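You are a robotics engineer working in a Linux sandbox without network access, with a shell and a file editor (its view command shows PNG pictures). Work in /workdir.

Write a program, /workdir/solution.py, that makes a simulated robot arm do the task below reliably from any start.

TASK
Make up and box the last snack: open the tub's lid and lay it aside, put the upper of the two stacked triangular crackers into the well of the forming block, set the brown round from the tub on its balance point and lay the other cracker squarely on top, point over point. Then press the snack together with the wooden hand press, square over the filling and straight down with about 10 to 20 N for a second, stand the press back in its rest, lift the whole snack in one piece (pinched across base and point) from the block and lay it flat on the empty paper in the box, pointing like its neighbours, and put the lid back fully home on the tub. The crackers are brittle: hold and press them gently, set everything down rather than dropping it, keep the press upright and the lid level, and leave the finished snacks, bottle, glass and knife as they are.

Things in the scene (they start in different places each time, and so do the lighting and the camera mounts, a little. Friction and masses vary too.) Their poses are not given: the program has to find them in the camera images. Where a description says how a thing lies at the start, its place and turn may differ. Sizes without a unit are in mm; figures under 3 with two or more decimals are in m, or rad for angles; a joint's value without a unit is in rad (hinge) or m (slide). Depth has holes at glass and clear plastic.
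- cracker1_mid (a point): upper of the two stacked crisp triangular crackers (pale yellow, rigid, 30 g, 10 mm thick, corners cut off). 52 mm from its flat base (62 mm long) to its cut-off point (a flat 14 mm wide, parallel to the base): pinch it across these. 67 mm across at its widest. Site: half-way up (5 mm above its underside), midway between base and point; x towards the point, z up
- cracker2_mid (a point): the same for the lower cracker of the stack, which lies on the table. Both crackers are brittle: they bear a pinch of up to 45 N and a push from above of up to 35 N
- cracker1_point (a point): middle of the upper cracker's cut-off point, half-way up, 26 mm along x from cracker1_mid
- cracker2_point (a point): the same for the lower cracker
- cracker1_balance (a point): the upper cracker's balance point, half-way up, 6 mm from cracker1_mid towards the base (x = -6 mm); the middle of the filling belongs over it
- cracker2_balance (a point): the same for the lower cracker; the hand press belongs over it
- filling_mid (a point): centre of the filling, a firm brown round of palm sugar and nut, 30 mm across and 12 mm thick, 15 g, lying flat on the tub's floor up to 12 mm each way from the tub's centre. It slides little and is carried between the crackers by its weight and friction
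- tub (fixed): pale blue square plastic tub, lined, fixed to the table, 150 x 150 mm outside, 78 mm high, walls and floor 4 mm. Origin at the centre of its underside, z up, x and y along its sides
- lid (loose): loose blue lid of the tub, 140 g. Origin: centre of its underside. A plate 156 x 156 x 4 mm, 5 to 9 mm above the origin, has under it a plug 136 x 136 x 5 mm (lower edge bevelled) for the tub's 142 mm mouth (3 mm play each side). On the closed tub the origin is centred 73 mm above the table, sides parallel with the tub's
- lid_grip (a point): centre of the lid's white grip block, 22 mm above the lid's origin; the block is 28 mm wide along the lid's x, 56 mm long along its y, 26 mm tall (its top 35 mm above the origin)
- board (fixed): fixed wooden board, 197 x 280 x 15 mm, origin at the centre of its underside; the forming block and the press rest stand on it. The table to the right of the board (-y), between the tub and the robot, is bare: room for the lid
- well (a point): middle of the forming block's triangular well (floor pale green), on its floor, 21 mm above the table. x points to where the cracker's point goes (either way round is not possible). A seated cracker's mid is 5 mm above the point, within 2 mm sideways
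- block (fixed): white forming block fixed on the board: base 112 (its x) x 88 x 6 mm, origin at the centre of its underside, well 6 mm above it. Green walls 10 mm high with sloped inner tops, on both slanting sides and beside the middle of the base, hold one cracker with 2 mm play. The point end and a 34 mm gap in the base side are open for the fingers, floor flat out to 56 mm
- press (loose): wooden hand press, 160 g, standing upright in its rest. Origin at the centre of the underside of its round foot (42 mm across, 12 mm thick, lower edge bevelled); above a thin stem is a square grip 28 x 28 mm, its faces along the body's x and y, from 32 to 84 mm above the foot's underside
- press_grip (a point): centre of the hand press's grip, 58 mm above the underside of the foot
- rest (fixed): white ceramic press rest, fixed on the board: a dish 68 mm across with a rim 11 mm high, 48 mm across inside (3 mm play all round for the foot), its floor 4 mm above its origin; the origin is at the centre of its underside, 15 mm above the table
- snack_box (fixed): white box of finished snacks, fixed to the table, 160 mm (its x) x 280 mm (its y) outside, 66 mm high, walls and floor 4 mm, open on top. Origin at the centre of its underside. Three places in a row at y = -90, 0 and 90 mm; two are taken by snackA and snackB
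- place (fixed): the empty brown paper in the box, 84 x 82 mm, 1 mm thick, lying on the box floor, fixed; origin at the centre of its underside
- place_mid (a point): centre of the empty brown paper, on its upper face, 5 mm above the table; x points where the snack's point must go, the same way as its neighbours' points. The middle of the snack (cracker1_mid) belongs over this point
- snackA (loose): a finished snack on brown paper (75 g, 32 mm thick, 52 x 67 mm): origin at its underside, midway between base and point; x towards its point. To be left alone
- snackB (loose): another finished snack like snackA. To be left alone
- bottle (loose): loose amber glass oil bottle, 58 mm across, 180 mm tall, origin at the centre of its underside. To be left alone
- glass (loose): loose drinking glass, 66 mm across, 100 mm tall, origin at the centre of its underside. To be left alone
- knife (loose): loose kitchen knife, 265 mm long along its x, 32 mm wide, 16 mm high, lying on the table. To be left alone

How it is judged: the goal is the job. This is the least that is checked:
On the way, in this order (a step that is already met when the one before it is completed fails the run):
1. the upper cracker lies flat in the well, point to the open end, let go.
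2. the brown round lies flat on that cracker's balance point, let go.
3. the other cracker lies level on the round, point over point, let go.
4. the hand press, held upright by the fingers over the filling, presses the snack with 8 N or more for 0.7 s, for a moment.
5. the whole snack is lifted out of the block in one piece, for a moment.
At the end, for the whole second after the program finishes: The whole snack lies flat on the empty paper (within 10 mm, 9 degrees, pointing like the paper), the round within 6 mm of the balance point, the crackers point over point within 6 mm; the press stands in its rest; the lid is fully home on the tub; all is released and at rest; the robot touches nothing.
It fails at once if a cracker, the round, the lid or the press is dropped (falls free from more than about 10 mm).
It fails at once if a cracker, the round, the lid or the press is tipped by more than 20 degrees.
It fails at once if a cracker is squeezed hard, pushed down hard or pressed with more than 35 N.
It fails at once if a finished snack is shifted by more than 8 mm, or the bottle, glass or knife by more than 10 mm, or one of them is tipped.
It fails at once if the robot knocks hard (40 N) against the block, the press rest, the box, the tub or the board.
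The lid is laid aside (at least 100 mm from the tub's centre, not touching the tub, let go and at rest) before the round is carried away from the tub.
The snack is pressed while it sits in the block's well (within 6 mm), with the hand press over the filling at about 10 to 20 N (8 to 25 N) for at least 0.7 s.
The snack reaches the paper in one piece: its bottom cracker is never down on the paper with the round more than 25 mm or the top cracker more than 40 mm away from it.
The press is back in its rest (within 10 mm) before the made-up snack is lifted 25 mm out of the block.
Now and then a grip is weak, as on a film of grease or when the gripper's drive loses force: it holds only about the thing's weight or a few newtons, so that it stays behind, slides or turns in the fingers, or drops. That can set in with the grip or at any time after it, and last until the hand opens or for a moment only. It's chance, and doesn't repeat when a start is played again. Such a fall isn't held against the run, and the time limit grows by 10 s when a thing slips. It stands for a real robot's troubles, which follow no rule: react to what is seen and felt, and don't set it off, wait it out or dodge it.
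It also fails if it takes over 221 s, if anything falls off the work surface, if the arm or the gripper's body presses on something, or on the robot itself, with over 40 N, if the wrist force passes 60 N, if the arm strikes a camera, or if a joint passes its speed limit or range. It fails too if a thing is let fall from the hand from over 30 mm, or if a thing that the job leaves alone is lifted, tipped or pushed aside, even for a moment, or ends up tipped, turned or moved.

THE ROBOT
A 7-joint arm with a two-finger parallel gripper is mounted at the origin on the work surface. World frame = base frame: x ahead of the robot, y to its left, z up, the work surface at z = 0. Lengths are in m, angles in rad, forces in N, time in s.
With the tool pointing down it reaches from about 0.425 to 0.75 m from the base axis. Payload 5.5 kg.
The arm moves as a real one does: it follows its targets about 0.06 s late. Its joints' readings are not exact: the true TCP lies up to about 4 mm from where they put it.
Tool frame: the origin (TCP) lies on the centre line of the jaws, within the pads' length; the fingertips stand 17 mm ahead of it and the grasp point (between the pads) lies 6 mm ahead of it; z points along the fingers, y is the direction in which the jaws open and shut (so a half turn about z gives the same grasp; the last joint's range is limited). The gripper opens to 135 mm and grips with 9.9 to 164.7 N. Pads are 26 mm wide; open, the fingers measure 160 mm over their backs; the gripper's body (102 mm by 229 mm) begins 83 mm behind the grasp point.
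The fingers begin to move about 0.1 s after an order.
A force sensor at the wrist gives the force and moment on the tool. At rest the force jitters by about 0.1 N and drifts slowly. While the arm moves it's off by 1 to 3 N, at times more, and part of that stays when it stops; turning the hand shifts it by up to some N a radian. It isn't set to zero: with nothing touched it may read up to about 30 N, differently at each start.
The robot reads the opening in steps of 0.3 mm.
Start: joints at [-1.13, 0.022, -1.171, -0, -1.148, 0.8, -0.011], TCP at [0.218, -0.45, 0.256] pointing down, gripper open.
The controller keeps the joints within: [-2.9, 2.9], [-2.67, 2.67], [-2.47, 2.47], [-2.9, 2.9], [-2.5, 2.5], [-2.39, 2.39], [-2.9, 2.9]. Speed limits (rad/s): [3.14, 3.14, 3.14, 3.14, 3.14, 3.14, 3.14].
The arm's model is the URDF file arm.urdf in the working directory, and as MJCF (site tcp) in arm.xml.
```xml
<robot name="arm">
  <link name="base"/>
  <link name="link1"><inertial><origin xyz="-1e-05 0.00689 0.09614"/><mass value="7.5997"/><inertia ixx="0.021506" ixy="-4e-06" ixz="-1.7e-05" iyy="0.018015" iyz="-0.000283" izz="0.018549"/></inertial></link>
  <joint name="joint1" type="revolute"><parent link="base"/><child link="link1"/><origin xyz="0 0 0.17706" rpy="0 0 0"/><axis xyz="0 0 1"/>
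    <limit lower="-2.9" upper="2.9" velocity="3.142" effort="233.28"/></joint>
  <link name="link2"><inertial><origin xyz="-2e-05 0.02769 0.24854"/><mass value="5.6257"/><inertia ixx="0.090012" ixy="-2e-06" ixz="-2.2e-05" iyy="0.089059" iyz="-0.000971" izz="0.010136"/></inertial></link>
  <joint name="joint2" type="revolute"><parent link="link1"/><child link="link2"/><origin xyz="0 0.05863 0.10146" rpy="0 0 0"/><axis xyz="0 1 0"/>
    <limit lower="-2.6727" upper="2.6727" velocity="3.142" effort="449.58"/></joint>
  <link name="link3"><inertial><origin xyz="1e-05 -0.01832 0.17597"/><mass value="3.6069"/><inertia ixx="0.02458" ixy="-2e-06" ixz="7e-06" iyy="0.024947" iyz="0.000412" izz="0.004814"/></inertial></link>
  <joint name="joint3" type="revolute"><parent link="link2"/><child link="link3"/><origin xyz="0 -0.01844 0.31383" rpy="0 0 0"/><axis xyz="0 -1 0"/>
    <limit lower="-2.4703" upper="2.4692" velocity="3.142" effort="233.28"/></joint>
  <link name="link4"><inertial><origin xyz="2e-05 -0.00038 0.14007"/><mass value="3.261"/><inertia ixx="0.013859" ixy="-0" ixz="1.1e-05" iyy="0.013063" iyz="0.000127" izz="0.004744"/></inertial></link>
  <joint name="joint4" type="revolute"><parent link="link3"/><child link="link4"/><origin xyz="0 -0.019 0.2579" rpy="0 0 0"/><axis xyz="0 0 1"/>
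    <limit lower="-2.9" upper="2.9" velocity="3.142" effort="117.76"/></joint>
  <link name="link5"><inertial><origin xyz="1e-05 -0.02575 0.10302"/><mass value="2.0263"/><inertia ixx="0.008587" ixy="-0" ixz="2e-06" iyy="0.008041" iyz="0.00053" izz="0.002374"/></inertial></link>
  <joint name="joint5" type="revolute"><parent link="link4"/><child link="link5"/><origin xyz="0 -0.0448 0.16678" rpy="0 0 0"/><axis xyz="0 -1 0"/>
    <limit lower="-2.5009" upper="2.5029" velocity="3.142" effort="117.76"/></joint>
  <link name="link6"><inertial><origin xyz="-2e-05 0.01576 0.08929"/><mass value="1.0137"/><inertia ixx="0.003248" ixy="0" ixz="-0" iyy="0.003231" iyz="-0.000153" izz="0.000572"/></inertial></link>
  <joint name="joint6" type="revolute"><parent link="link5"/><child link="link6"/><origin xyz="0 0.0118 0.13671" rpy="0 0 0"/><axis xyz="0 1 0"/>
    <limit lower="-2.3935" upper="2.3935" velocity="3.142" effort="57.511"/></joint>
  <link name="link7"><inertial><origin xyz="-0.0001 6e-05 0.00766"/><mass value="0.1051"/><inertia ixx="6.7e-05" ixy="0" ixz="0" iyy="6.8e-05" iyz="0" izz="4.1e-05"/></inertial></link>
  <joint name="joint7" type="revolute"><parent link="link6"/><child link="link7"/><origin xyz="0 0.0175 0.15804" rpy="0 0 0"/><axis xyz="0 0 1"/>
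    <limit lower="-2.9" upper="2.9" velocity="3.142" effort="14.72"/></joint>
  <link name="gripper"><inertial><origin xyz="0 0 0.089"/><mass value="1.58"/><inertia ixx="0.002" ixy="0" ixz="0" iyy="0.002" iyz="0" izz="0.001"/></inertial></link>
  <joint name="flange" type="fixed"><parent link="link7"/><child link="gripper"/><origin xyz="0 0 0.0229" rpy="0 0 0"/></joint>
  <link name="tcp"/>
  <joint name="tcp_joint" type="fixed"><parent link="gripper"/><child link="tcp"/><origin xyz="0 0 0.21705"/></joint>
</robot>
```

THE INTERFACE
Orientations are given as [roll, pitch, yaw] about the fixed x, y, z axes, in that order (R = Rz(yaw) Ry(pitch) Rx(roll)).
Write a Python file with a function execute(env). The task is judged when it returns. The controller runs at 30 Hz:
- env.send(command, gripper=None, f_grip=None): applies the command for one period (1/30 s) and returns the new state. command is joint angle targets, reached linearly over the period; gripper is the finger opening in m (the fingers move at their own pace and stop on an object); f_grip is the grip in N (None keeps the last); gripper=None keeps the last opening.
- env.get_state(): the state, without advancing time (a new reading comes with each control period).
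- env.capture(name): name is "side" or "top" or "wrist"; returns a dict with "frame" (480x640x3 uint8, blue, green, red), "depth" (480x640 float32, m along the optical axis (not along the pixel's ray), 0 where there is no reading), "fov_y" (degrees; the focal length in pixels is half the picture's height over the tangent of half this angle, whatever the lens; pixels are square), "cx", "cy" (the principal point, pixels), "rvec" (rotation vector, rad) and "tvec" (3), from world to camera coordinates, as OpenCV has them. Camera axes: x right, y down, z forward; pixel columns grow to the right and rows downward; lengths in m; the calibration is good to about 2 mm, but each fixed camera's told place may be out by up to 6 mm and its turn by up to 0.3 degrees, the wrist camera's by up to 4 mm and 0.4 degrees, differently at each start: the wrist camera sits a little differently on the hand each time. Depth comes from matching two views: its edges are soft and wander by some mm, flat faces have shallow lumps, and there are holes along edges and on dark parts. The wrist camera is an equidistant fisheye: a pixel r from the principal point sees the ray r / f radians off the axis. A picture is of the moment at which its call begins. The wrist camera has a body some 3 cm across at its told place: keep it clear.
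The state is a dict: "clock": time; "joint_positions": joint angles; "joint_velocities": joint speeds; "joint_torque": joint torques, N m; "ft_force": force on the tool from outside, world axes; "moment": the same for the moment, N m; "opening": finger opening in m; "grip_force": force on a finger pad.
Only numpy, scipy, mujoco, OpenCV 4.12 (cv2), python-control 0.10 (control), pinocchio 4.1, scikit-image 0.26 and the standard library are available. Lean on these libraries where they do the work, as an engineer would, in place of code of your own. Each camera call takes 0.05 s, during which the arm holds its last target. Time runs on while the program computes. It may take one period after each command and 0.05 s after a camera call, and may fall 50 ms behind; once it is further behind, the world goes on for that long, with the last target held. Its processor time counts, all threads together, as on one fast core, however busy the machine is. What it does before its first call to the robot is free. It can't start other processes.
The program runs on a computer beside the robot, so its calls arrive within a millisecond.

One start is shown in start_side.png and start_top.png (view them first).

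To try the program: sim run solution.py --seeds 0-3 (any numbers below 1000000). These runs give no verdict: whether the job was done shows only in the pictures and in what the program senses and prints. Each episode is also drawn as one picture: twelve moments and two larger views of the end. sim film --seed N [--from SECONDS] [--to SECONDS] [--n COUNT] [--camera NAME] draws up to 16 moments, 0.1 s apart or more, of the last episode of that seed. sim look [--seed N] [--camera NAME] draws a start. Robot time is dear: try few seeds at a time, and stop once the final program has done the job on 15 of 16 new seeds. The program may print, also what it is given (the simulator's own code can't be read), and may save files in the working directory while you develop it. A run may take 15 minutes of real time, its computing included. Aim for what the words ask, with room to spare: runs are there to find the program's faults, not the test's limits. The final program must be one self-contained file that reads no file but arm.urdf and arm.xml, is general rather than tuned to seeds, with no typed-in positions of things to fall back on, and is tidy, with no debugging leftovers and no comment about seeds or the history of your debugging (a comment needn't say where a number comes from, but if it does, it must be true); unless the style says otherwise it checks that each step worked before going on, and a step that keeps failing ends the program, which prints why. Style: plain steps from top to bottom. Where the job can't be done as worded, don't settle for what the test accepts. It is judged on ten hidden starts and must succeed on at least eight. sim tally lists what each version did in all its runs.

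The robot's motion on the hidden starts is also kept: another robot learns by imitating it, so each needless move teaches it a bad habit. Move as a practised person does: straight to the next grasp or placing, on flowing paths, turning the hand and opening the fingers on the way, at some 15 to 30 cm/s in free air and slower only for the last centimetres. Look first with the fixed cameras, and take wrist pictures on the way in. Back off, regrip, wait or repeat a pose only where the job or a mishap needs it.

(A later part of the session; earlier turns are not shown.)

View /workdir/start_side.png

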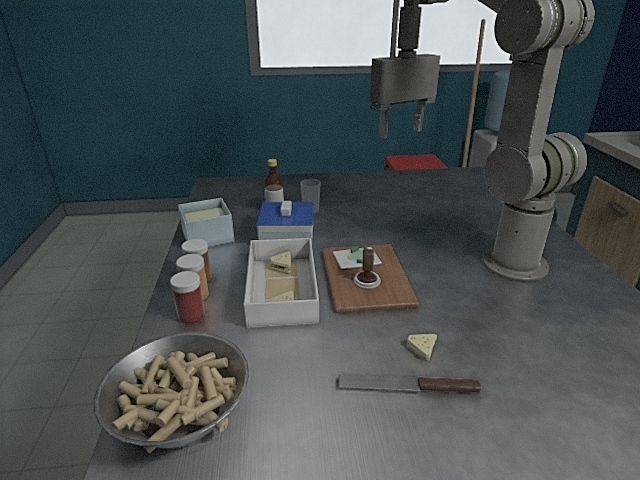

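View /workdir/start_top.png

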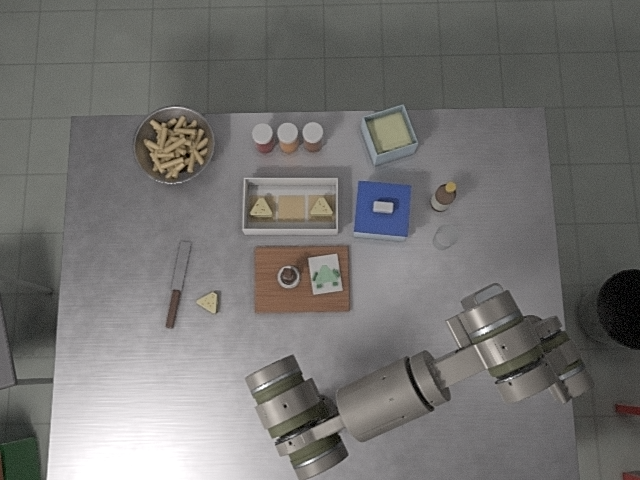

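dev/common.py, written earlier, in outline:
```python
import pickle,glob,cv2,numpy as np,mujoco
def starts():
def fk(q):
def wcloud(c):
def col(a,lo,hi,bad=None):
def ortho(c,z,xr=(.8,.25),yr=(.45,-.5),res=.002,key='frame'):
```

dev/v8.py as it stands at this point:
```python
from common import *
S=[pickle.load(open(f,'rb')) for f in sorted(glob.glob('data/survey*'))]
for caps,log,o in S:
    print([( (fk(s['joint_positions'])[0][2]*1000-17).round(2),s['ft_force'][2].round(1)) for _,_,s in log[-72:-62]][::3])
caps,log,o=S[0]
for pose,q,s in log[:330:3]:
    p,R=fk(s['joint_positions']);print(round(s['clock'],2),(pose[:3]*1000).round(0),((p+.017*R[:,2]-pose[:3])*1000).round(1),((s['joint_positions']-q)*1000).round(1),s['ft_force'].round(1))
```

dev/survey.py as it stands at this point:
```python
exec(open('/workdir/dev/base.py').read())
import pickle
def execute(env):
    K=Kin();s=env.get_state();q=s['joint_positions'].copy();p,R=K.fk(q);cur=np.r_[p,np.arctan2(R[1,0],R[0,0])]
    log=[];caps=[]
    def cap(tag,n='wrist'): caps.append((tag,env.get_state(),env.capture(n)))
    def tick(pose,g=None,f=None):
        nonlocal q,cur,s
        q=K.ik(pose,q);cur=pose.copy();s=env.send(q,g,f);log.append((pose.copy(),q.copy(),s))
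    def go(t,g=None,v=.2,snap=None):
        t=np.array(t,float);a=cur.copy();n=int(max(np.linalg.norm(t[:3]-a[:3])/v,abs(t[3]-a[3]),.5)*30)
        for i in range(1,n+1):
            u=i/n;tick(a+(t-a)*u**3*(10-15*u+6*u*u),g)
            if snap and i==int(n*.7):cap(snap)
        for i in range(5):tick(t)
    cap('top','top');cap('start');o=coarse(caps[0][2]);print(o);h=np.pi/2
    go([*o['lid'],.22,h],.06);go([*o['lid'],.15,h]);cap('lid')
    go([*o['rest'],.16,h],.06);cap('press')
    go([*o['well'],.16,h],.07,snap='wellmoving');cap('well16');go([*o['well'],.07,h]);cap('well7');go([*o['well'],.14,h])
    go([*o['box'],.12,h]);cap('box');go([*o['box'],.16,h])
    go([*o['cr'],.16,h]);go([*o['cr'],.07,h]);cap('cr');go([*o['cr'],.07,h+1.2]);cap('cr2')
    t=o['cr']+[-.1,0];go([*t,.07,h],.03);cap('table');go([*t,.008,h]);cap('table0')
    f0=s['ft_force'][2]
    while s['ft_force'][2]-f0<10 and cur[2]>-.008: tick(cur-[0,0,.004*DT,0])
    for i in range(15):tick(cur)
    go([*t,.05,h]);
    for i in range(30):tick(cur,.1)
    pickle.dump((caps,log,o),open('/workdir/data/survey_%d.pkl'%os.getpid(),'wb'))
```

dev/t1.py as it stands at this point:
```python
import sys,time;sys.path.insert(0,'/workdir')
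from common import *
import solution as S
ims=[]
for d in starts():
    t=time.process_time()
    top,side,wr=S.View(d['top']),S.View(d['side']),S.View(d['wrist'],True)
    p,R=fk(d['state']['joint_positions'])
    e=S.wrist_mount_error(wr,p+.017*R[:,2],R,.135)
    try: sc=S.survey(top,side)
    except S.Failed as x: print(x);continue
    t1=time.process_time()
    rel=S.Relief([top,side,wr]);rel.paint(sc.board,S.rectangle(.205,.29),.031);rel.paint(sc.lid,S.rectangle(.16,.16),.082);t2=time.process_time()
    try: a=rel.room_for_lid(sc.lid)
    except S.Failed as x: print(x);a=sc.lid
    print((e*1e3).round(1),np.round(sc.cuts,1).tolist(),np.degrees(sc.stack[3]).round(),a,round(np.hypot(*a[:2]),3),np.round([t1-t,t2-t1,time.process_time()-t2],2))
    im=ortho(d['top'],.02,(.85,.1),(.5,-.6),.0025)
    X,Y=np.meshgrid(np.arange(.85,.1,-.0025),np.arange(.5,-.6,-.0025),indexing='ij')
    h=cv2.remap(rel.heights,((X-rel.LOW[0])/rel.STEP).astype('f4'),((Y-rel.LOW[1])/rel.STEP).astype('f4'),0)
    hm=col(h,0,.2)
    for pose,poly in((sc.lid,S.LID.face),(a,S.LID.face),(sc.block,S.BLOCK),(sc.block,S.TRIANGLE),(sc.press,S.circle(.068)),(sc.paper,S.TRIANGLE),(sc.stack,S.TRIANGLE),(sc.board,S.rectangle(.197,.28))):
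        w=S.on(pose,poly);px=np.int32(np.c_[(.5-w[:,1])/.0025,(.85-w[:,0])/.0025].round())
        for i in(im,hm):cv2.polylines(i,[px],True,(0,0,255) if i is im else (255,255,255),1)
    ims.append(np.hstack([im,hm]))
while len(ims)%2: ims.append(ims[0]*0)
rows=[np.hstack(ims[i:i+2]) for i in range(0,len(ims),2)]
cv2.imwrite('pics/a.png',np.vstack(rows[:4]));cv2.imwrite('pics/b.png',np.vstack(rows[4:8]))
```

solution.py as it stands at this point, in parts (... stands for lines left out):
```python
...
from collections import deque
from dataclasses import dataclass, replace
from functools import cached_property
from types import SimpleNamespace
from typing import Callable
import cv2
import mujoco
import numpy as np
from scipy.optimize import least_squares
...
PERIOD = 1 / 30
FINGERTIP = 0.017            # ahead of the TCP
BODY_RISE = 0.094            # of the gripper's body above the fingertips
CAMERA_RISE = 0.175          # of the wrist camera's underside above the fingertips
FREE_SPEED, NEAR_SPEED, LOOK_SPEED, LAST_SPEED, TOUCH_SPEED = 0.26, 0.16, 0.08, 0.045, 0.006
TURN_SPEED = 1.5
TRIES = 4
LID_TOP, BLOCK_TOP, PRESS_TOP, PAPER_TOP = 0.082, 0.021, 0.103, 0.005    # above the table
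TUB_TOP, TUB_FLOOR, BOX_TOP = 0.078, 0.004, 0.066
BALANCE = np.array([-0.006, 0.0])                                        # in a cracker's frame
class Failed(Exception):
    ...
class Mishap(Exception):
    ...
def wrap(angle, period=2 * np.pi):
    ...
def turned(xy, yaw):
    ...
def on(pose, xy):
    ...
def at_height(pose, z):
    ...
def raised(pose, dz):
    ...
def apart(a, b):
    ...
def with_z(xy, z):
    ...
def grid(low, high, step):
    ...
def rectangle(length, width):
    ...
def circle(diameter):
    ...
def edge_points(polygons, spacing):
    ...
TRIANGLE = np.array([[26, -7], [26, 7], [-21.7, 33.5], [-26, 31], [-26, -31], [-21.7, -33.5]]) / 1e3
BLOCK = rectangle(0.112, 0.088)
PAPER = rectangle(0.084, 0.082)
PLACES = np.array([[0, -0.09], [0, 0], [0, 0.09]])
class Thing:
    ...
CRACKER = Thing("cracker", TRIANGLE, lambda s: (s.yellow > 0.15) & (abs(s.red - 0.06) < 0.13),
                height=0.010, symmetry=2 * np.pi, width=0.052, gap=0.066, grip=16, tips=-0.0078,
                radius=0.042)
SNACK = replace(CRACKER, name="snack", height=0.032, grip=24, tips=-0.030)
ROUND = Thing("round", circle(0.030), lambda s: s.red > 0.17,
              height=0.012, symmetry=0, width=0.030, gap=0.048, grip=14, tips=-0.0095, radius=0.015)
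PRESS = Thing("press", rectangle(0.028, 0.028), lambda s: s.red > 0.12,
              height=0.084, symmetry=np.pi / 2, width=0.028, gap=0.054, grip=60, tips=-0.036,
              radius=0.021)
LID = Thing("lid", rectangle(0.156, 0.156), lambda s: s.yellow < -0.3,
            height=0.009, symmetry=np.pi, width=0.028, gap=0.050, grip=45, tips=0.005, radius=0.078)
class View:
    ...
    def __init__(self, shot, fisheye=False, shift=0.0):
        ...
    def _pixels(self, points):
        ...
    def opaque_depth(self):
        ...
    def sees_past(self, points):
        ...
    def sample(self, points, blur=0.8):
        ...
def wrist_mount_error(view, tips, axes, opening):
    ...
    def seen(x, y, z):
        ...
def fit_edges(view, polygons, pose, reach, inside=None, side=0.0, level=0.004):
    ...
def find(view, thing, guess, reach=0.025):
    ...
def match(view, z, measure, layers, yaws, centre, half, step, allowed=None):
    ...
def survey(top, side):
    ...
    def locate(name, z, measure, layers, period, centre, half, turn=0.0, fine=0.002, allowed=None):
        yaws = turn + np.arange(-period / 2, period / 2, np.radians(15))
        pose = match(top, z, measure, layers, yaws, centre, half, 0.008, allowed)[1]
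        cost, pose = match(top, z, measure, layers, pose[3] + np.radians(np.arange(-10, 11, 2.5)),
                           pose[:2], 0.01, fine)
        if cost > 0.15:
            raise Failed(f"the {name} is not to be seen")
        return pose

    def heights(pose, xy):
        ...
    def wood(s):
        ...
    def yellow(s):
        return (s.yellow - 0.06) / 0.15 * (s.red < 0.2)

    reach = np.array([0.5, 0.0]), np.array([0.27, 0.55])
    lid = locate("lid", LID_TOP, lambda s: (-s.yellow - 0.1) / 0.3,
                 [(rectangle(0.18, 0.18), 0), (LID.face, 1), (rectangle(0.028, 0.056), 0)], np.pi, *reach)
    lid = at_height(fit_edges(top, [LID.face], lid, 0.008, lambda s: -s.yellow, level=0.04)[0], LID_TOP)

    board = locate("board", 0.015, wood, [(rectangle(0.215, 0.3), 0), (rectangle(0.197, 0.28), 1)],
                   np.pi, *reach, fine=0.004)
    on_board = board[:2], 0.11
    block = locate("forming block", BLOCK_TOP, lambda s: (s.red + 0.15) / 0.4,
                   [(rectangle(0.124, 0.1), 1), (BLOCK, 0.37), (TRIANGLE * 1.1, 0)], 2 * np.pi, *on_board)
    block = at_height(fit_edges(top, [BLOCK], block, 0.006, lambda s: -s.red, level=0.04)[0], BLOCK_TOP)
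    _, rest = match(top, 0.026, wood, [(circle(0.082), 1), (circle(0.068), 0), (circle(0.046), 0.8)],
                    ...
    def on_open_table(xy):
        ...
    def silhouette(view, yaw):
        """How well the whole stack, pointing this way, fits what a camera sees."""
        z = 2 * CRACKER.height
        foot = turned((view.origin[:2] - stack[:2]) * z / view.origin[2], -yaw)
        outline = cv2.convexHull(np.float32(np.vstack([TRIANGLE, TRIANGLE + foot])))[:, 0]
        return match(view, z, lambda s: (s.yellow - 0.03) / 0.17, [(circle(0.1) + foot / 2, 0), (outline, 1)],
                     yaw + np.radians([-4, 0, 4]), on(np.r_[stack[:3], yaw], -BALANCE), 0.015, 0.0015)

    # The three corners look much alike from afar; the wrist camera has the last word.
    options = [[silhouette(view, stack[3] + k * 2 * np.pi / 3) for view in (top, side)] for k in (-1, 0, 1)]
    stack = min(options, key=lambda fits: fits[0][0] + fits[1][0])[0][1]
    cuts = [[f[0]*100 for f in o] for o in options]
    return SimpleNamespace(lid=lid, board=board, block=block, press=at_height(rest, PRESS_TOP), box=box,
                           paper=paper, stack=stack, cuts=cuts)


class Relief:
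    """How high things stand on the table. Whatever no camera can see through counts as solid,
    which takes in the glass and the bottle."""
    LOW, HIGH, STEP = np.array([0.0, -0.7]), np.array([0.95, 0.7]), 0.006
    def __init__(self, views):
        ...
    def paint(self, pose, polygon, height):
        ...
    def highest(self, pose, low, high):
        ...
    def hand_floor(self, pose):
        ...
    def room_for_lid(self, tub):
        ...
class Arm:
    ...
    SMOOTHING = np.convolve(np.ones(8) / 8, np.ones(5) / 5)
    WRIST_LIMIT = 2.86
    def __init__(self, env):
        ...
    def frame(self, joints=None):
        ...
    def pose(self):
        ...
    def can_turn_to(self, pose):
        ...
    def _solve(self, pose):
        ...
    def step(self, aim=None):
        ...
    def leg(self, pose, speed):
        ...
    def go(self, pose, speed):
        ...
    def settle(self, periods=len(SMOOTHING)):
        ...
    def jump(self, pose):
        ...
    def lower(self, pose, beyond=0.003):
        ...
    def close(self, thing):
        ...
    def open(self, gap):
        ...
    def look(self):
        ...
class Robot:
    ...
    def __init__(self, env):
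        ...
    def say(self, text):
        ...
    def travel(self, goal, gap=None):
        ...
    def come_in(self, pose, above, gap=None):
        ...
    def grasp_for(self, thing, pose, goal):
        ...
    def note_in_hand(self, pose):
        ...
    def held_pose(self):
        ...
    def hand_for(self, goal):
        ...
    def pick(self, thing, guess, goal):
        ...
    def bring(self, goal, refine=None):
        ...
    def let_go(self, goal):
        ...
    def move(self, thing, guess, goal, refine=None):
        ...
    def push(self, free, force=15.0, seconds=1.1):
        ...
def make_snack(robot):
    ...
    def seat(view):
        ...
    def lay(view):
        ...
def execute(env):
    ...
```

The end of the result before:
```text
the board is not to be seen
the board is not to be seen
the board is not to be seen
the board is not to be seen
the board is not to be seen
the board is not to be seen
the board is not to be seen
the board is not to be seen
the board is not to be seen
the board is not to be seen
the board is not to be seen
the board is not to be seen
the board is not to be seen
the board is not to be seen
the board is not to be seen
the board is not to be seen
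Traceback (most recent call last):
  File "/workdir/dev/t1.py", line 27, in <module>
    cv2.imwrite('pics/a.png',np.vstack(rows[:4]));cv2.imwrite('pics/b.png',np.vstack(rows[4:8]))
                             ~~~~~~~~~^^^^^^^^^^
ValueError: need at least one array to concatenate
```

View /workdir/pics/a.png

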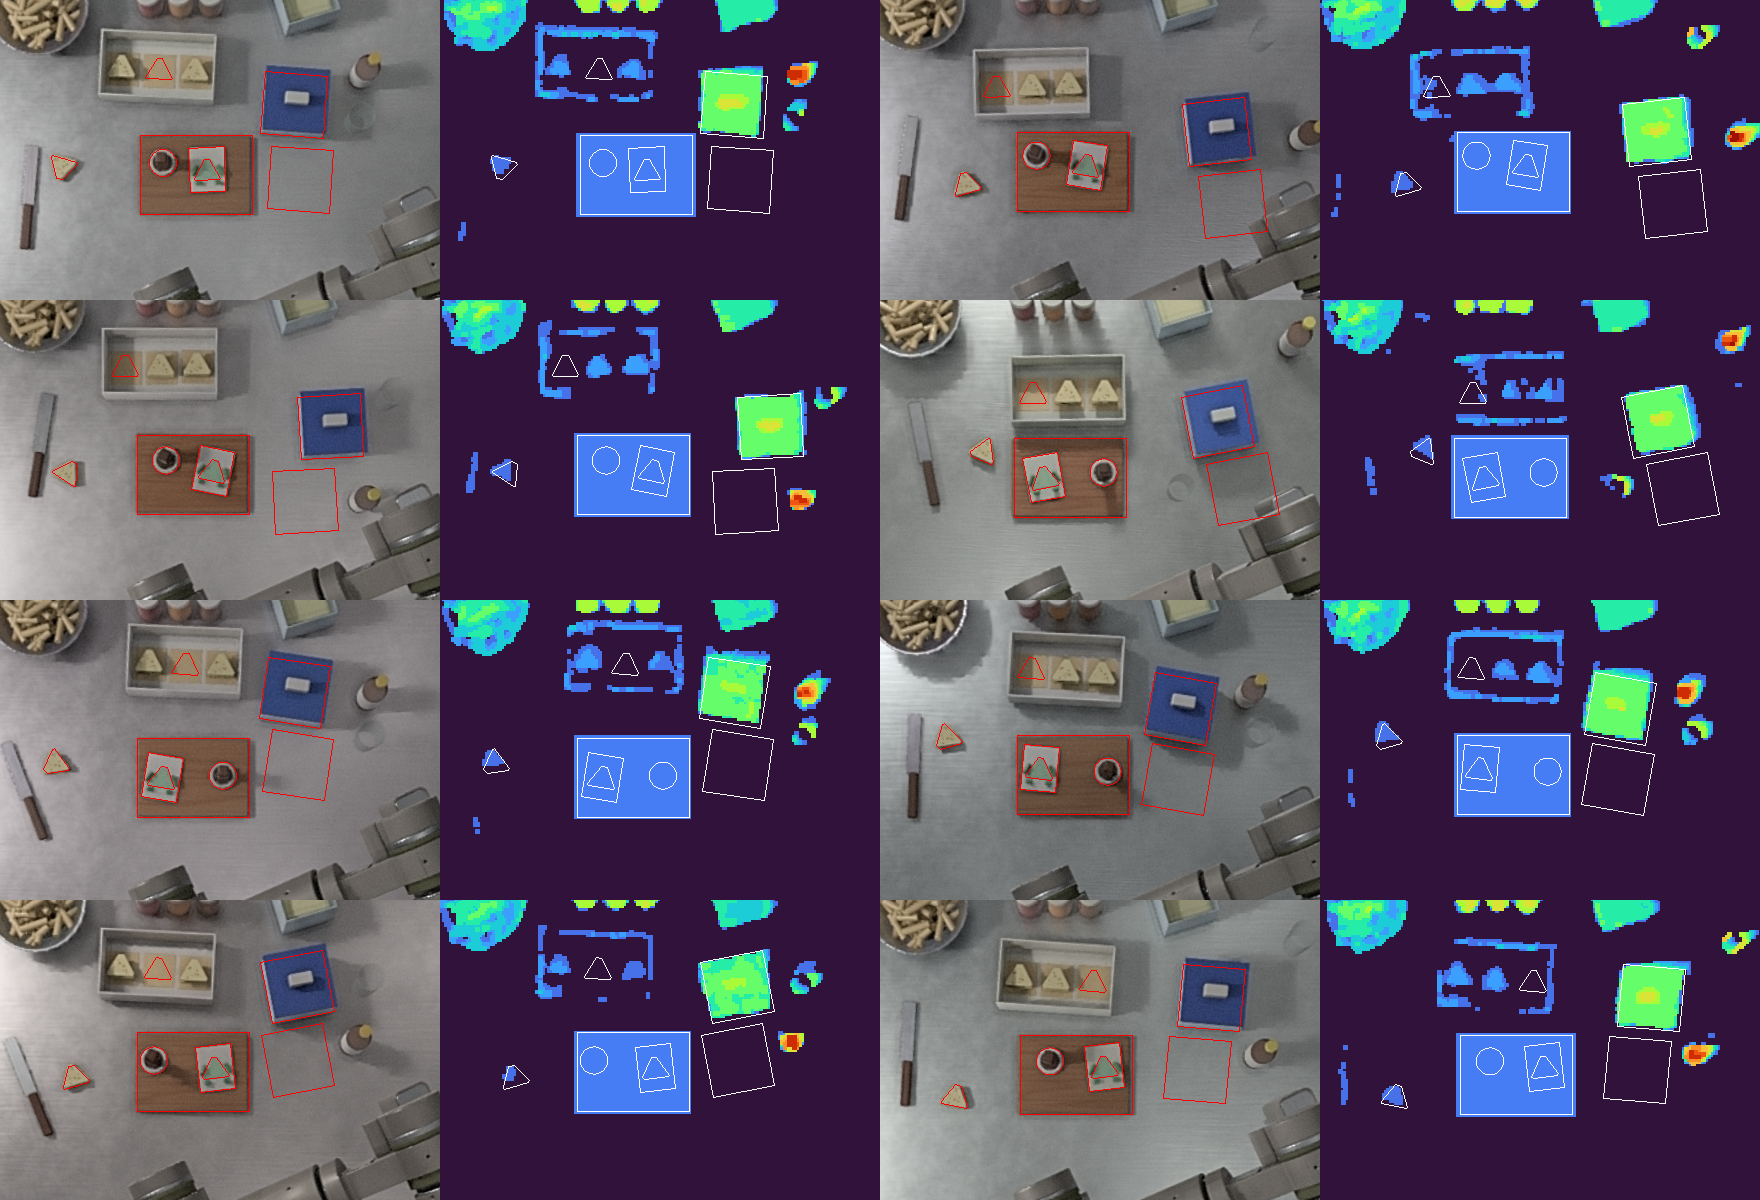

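```bash
cd /workdir; sed -i 's/(rectangle(0.197, 0.28), 1)\]/(rectangle(0.197, 0.28), 0.8)]/; s/if cost > 0.15:/if cost > 0.25:/' solution.py; python dev/t1.py
```

View /workdir/pics/a.png

```text
[-0.9 -0.7  2.9] [[3.200000047683716, 5.900000095367432], [3.5, 6.300000190734863], [3.200000047683716, 6.099999904632568]] -194.0 [ 0.396  -0.244   0.009  -0.0731] 0.465 [0.53 0.11 0.03]
[ 2.2 -0.9  0.8] [[3.700000047683716, 7.599999904632568], [3.5, 6.599999904632568], [4.0, 7.0]] 15.0 [ 0.336  -0.376   0.009   0.1135] 0.504 [0.55 0.06 0.02]
[ 1.8 -1.3  1.9] [[3.5999999046325684, 7.300000190734863], [3.0999999046325684, 5.900000095367432], [3.799999952316284, 7.699999809265137]] -29.0 [ 0.336  -0.262   0.009   0.0525] 0.426 [0.57 0.1  0.03]
[1.5 2.8 1.4] [[4.0, 8.399999618530273], [3.9000000953674316, 7.5], [4.0, 8.600000381469727]] -27.0 [ 0.366  -0.412   0.009   0.1908] 0.551 [0.56 0.09 0.03]
[-1.  -0.5 -2.5] [[4.599999904632568, 7.099999904632568], [3.799999952316284, 6.0], [4.300000190734863, 6.800000190734863]] 11.0 [ 0.426 -0.244  0.009 -0.156] 0.491 [0.6  0.09 0.03]
[-3.1 -1.4 -1.2] [[4.0, 7.300000190734863], [3.799999952316284, 6.400000095367432], [3.9000000953674316, 7.300000190734863]] 11.0 [ 0.39  -0.244  0.009 -0.178] 0.46 [0.63 0.09 0.03]
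[-0.4 -2.1  1.6] [[4.199999809265137, 6.400000095367432], [4.0, 6.0], [4.0, 5.699999809265137]] 135.0 [ 0.444  -0.25    0.009   0.1936] 0.51 [0.61 0.09 0.03]
[0.6 1.3 1.6] [[3.799999952316284, 8.800000190734863], [3.299999952316284, 7.300000190734863], [4.099999904632568, 8.600000381469727]] -9.0 [ 0.42   -0.292   0.009  -0.0902] 0.512 [0.64 0.09 0.03]
[-0.7 -1.6  4. ] [[4.0, 6.099999904632568], [3.700000047683716, 5.5], [4.300000190734863, 5.800000190734863]] 25.0 [ 0.396  -0.328   0.009  -0.0127] 0.514 [0.64 0.1  0.03]
[-0.3  0.4  1.9] [[3.9000000953674316, 7.099999904632568], [3.4000000953674316, 5.900000095367432], [3.9000000953674316, 6.800000190734863]] 11.0 [ 0.324  -0.262   0.009  -0.1772] 0.417 [0.65 0.09 0.03]
[ 2.1  2.3 -0.8] [[4.800000190734863, 6.800000190734863], [4.599999904632568, 6.400000095367432], [4.800000190734863, 6.400000095367432]] 29.0 [ 0.348  -0.31    0.009   0.1789] 0.466 [0.68 0.11 0.03]
[ 2.5 -1.6 -0.4] [[3.9000000953674316, 10.100000381469727], [4.0, 8.899999618530273], [4.0, 9.199999809265137]] 11.0 [ 0.294  -0.304   0.009   0.0092] 0.423 [0.59 0.1  0.03]
[-0.5 -2.5  2.3] [[4.400000095367432, 7.0], [4.099999904632568, 6.0], [4.5, 6.800000190734863]] -15.0 [ 0.366  -0.298   0.009   0.0245] 0.472 [0.57 0.09 0.03]
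[-2.1  0.4  3.5] [[3.799999952316284, 7.900000095367432], [3.200000047683716, 6.800000190734863], [3.700000047683716, 7.699999809265137]] -15.0 [ 0.342  -0.304   0.009   0.1531] 0.458 [0.64 0.1  0.03]
[ 1.1 -1.2  1.7] [[3.0999999046325684, 7.099999904632568], [2.5999999046325684, 6.699999809265137], [3.200000047683716, 6.800000190734863]] 1.0 [ 0.408  -0.274   0.009  -0.0323] 0.491 [0.64 0.1  0.03]
[-0.6  3.6  3.3] [[7.199999809265137, 7.0], [7.0, 5.800000190734863], [6.900000095367432, 6.099999904632568]] 16.0 [ 0.402  -0.31    0.009   0.1896] 0.508 [0.55 0.09 0.03]
```

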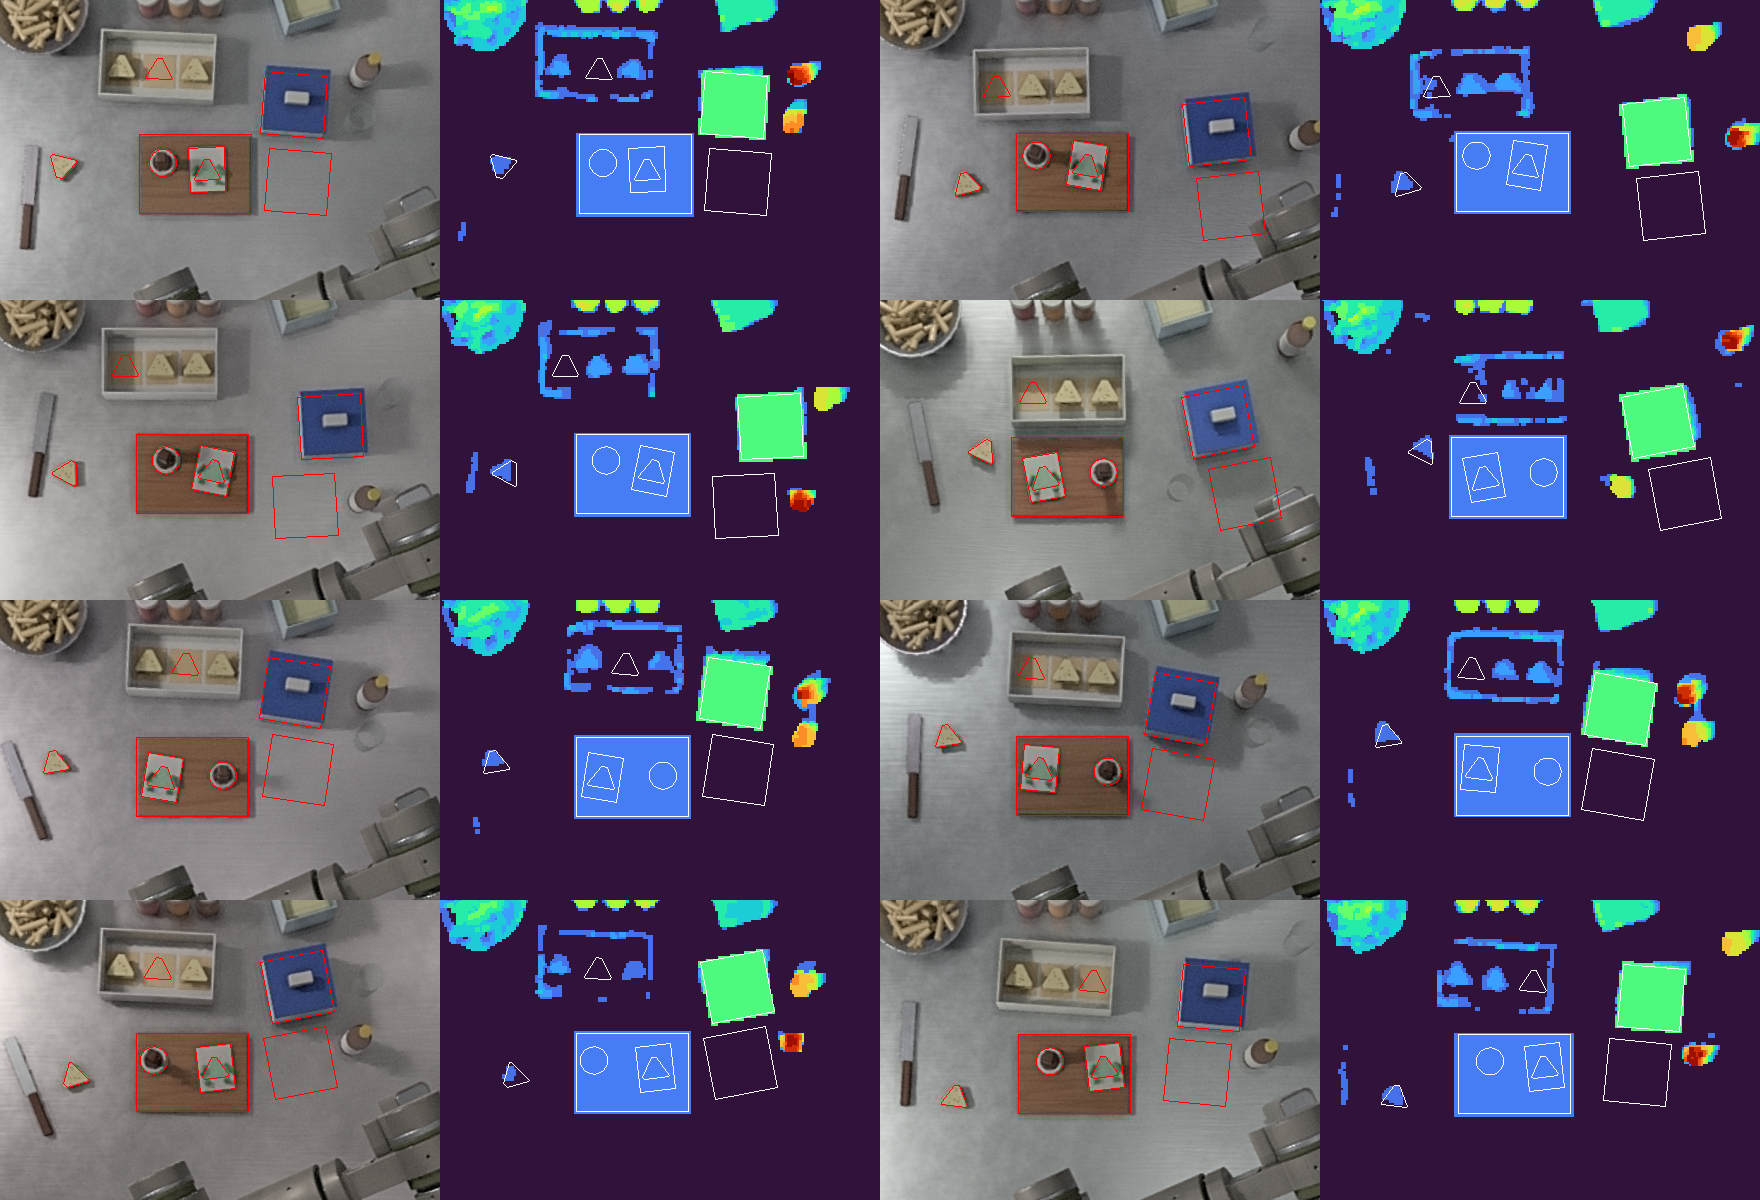

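```bash
cd /workdir; python - <<'E'
s=open('solution.py').read()
s=s.replace('''    # The three corners look much alike from afar; the wrist camera has the last word.
''','''    # The corners look much alike from afar. In doubt the point is taken to be the one nearest the
    # well's direction; the wrist camera has the last word.
''')
s=s.replace("key=lambda fits: fits[0][0] + fits[1][0])[0][1]","key=lambda fits: fits[0][0] + fits[1][0]\n                + 0.008 * abs(wrap(fits[0][1][3] - block[3])))[0][1]")
s=s.replace("    cuts = [[f[0]*100 for f in o] for o in options]\n","").replace(", cuts=cuts","")
open('solution.py','w').write(s)
E
sed -i 's/np.round(sc.cuts,1).tolist(),//' dev/t1.py
cat > dev/t2.py <<'E'
import sys,time;sys.path.insert(0,'/workdir')
from common import *
import solution as S
for caps,log,o in [pickle.load(open(f,'rb')) for f in sorted(glob.glob('data/survey*'))]:
    C={t:(s,c) for t,s,c in caps}
    s,c=C['start'];p,R=fk(s['joint_positions']);e=S.wrist_mount_error(S.View(c,True),p+.017*R[:,2],R,.135)
    sc=S.survey(S.View(C['top'][1]),S.View(C['top'][1]))
    def V(t): return S.View(C[t][1],True,fk(C[t][0]['joint_positions'])[1]@e)
    print(e)
    for t,th,g in(('lid',S.LID,sc.lid),('press',S.PRESS,sc.press),('well16',S.PRESS,sc.press),('cr',S.CRACKER,sc.stack),('cr2',S.CRACKER,sc.stack),('table',S.CRACKER,sc.stack)):
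        t0=time.process_time();r=S.find(V(t),th,g);print(t,g,r,round(time.process_time()-t0,3))
    for t in('wellmoving','well16','well7'):
        b=S.fit_edges(V(t),[S.BLOCK],sc.block,.01,lambda s:-s.red,side=.006)
        print(t,sc.block,b,S.fit_edges(V(t),[S.TRIANGLE],b[0],.003,lambda s:-s.red))
    print(sc.paper,S.fit_edges(V('box'),[S.PAPER],sc.paper,.01,lambda s:s.yellow))
E
python dev/t2.py
cat > dev/run.py <<'E'
import sys,os,pickle,time,builtins
sys.path.insert(0,'/workdir')
import solution
class Log:
    def __init__(s,env): s.env=env;s.steps=[];s.caps=[]
    def get_state(s): return s.env.get_state()
    def send(s,q,gripper=None,f_grip=None):
        st=s.env.send(q,gripper,f_grip);s.steps.append((q,gripper,f_grip,st));return st
    def capture(s,n):
        st=s.env.get_state();c=s.env.capture(n);s.caps.append((n,st,c));return c
def execute(env):
    L=Log(env)
    try: solution.execute(L)
    finally:
        name='/workdir/data/run_%d_%d.pkl'%(time.time()%1e6,os.getpid());print(name)
        pickle.dump((L.steps,L.caps),open(name,'wb'))
E
```

```text
[ 0.0019 -0.0014  0.0019]
lid [ 0.5347 -0.3252  0.082   0.0525] namespace(pose=array([ 0.5307, -0.3281,  0.0819,  0.0632]), tilt=np.float64(0.007505690048002835)) 0.046
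press [0.45  0.086 0.103 0.   ] namespace(pose=array([ 0.4496,  0.0823,  0.1029, -0.4329]), tilt=np.float64(0.007281365134768461)) 0.004
well16 [0.45  0.086 0.103 0.   ] namespace(pose=array([ 0.4482,  0.081 ,  0.1022, -0.5171]), tilt=np.float64(0.015098377596051395)) 0.004
cr [ 0.4239  0.3295  0.02   -0.5061] namespace(pose=array([ 0.4219,  0.3309,  0.02  , -0.4686]), tilt=np.float64(0.0013421633232110974)) 0.014
cr2 [ 0.4239  0.3295  0.02   -0.5061] namespace(pose=array([ 0.422 ,  0.3299,  0.02  , -0.4657]), tilt=np.float64(0.0055631133125783215)) 0.013
table [ 0.4239  0.3295  0.02   -0.5061] namespace(pose=array([ 0.4224,  0.332 ,  0.0199, -0.4845]), tilt=np.float64(0.0028128042001769812)) 0.016
wellmoving [ 0.4246 -0.0319  0.021  -0.1999] (array([ 0.4231, -0.0372,  0.021 , -0.1883]), np.float64(0.8106060606060606)) (array([ 0.4233, -0.0375,  0.0215, -0.1908]), np.float64(0.7258064516129032))
well16 [ 0.4246 -0.0319  0.021  -0.1999] (array([ 0.4226, -0.0374,  0.0207, -0.1894]), np.float64(0.9545454545454546)) (array([ 0.4229, -0.0376,  0.0209, -0.1988]), np.float64(0.7903225806451613))
well7 [ 0.4246 -0.0319  0.021  -0.1999] (array([ 0.4228, -0.037 ,  0.0209, -0.1874]), np.float64(0.6742424242424242)) (array([ 0.423 , -0.0373,  0.0213, -0.1809]), np.float64(0.8387096774193549))
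[0.6855 0.1877 0.005  0.0151] (array([0.6814, 0.1864, 0.0046, 0.0107]), np.float64(0.990909090909091))
[ 0.0023 -0.0009  0.0008]
lid [ 0.5205 -0.3401  0.082   0.1135] namespace(pose=array([ 0.5117, -0.3423,  0.0826,  0.1097]), tilt=np.float64(0.007375761819665951)) 0.035
press [0.462 0.11  0.103 0.   ] namespace(pose=array([ 0.4574,  0.1082,  0.1036, -0.3743]), tilt=np.float64(0.007912609911214877)) 0.004
well16 [0.462 0.11  0.103 0.   ] namespace(pose=array([ 0.4565,  0.1055,  0.1035, -0.3484]), tilt=np.float64(0.01485180014614)) 0.004
cr [0.3938 0.2856 0.02   0.2618] namespace(pose=array([0.3906, 0.2866, 0.0206, 0.2359]), tilt=np.float64(0.014499789794148942)) 0.014
cr2 [0.3938 0.2856 0.02   0.2618] namespace(pose=array([0.3894, 0.2872, 0.0206, 0.24  ]), tilt=np.float64(0.014655358456359917)) 0.017
table [0.3938 0.2856 0.02   0.2618] namespace(pose=array([0.39  , 0.2875, 0.0214, 0.2533]), tilt=np.float64(0.00984518053888979)) 0.016
wellmoving [ 0.4379 -0.0161  0.021  -0.1588] (array([ 0.4316, -0.0207,  0.022 , -0.1659]), np.float64(0.8181818181818182)) (array([ 0.4316, -0.0212,  0.0221, -0.1706]), np.float64(0.7903225806451613))
well16 [ 0.4379 -0.0161  0.021  -0.1588] (array([ 0.4316, -0.02  ,  0.0219, -0.1652]), np.float64(0.946969696969697)) (array([ 0.4317, -0.0203,  0.0222, -0.1645]), np.float64(0.8870967741935484))
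well7 [ 0.4379 -0.0161  0.021  -0.1588] (array([ 0.4313, -0.02  ,  0.0216, -0.1606]), np.float64(0.6742424242424242)) (array([ 0.4311, -0.0202,  0.0218, -0.162 ]), np.float64(0.8709677419354839))
[0.6339 0.2085 0.005  0.0311] (array([0.629 , 0.2079, 0.0057, 0.0246]), np.float64(0.9363636363636364))
[-0.0007 -0.0006  0.0029]
lid [ 0.5888 -0.2342  0.082  -0.0731] namespace(pose=array([ 0.5885, -0.2297,  0.0823, -0.0709]), tilt=np.float64(0.007181253868282917)) 0.02
press [0.444 0.094 0.103 0.   ] namespace(pose=array([ 0.447 ,  0.0992,  0.1034, -0.0001]), tilt=np.float64(0.007957634314060253)) 0.003
well16 [0.444 0.094 0.103 0.   ] namespace(pose=array([0.4461, 0.0972, 0.1028, 0.0023]), tilt=np.float64(0.014981744794183854)) 0.003
cr [0.4409 0.3486 0.02   0.8029] namespace(pose=array([0.4438, 0.3563, 0.0204, 0.8124]), tilt=np.float64(0.0023457284947571598)) 0.01
cr2 [0.4409 0.3486 0.02   0.8029] namespace(pose=array([0.4429, 0.3551, 0.0204, 0.8112]), tilt=np.float64(0.009442992411714817)) 0.01
table [0.4409 0.3486 0.02   0.8029] namespace(pose=array([0.4435, 0.357 , 0.0206, 0.8183]), tilt=np.float64(0.004014732373021672)) 0.011
wellmoving [ 0.4265 -0.0168  0.021   0.033 ] (array([ 0.43  , -0.0144,  0.0218,  0.0324]), np.float64(0.8863636363636364)) (array([ 0.43  , -0.0148,  0.0222,  0.0412]), np.float64(0.7419354838709677))
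well16 [ 0.4265 -0.0168  0.021   0.033 ] (array([ 0.4296, -0.0146,  0.0215,  0.0339]), np.float64(0.9545454545454546)) (array([ 0.4295, -0.0152,  0.0219,  0.0371]), np.float64(0.9193548387096774))
well7 [ 0.4265 -0.0168  0.021   0.033 ] (array([ 0.4295, -0.0143,  0.0213,  0.0341]), np.float64(0.7121212121212122)) (array([ 0.4294, -0.0146,  0.0216,  0.0403]), np.float64(1.0))
[ 0.6788  0.1028  0.005  -0.0423] (array([ 0.6789,  0.1082,  0.0057, -0.043 ]), np.float64(1.0))
```

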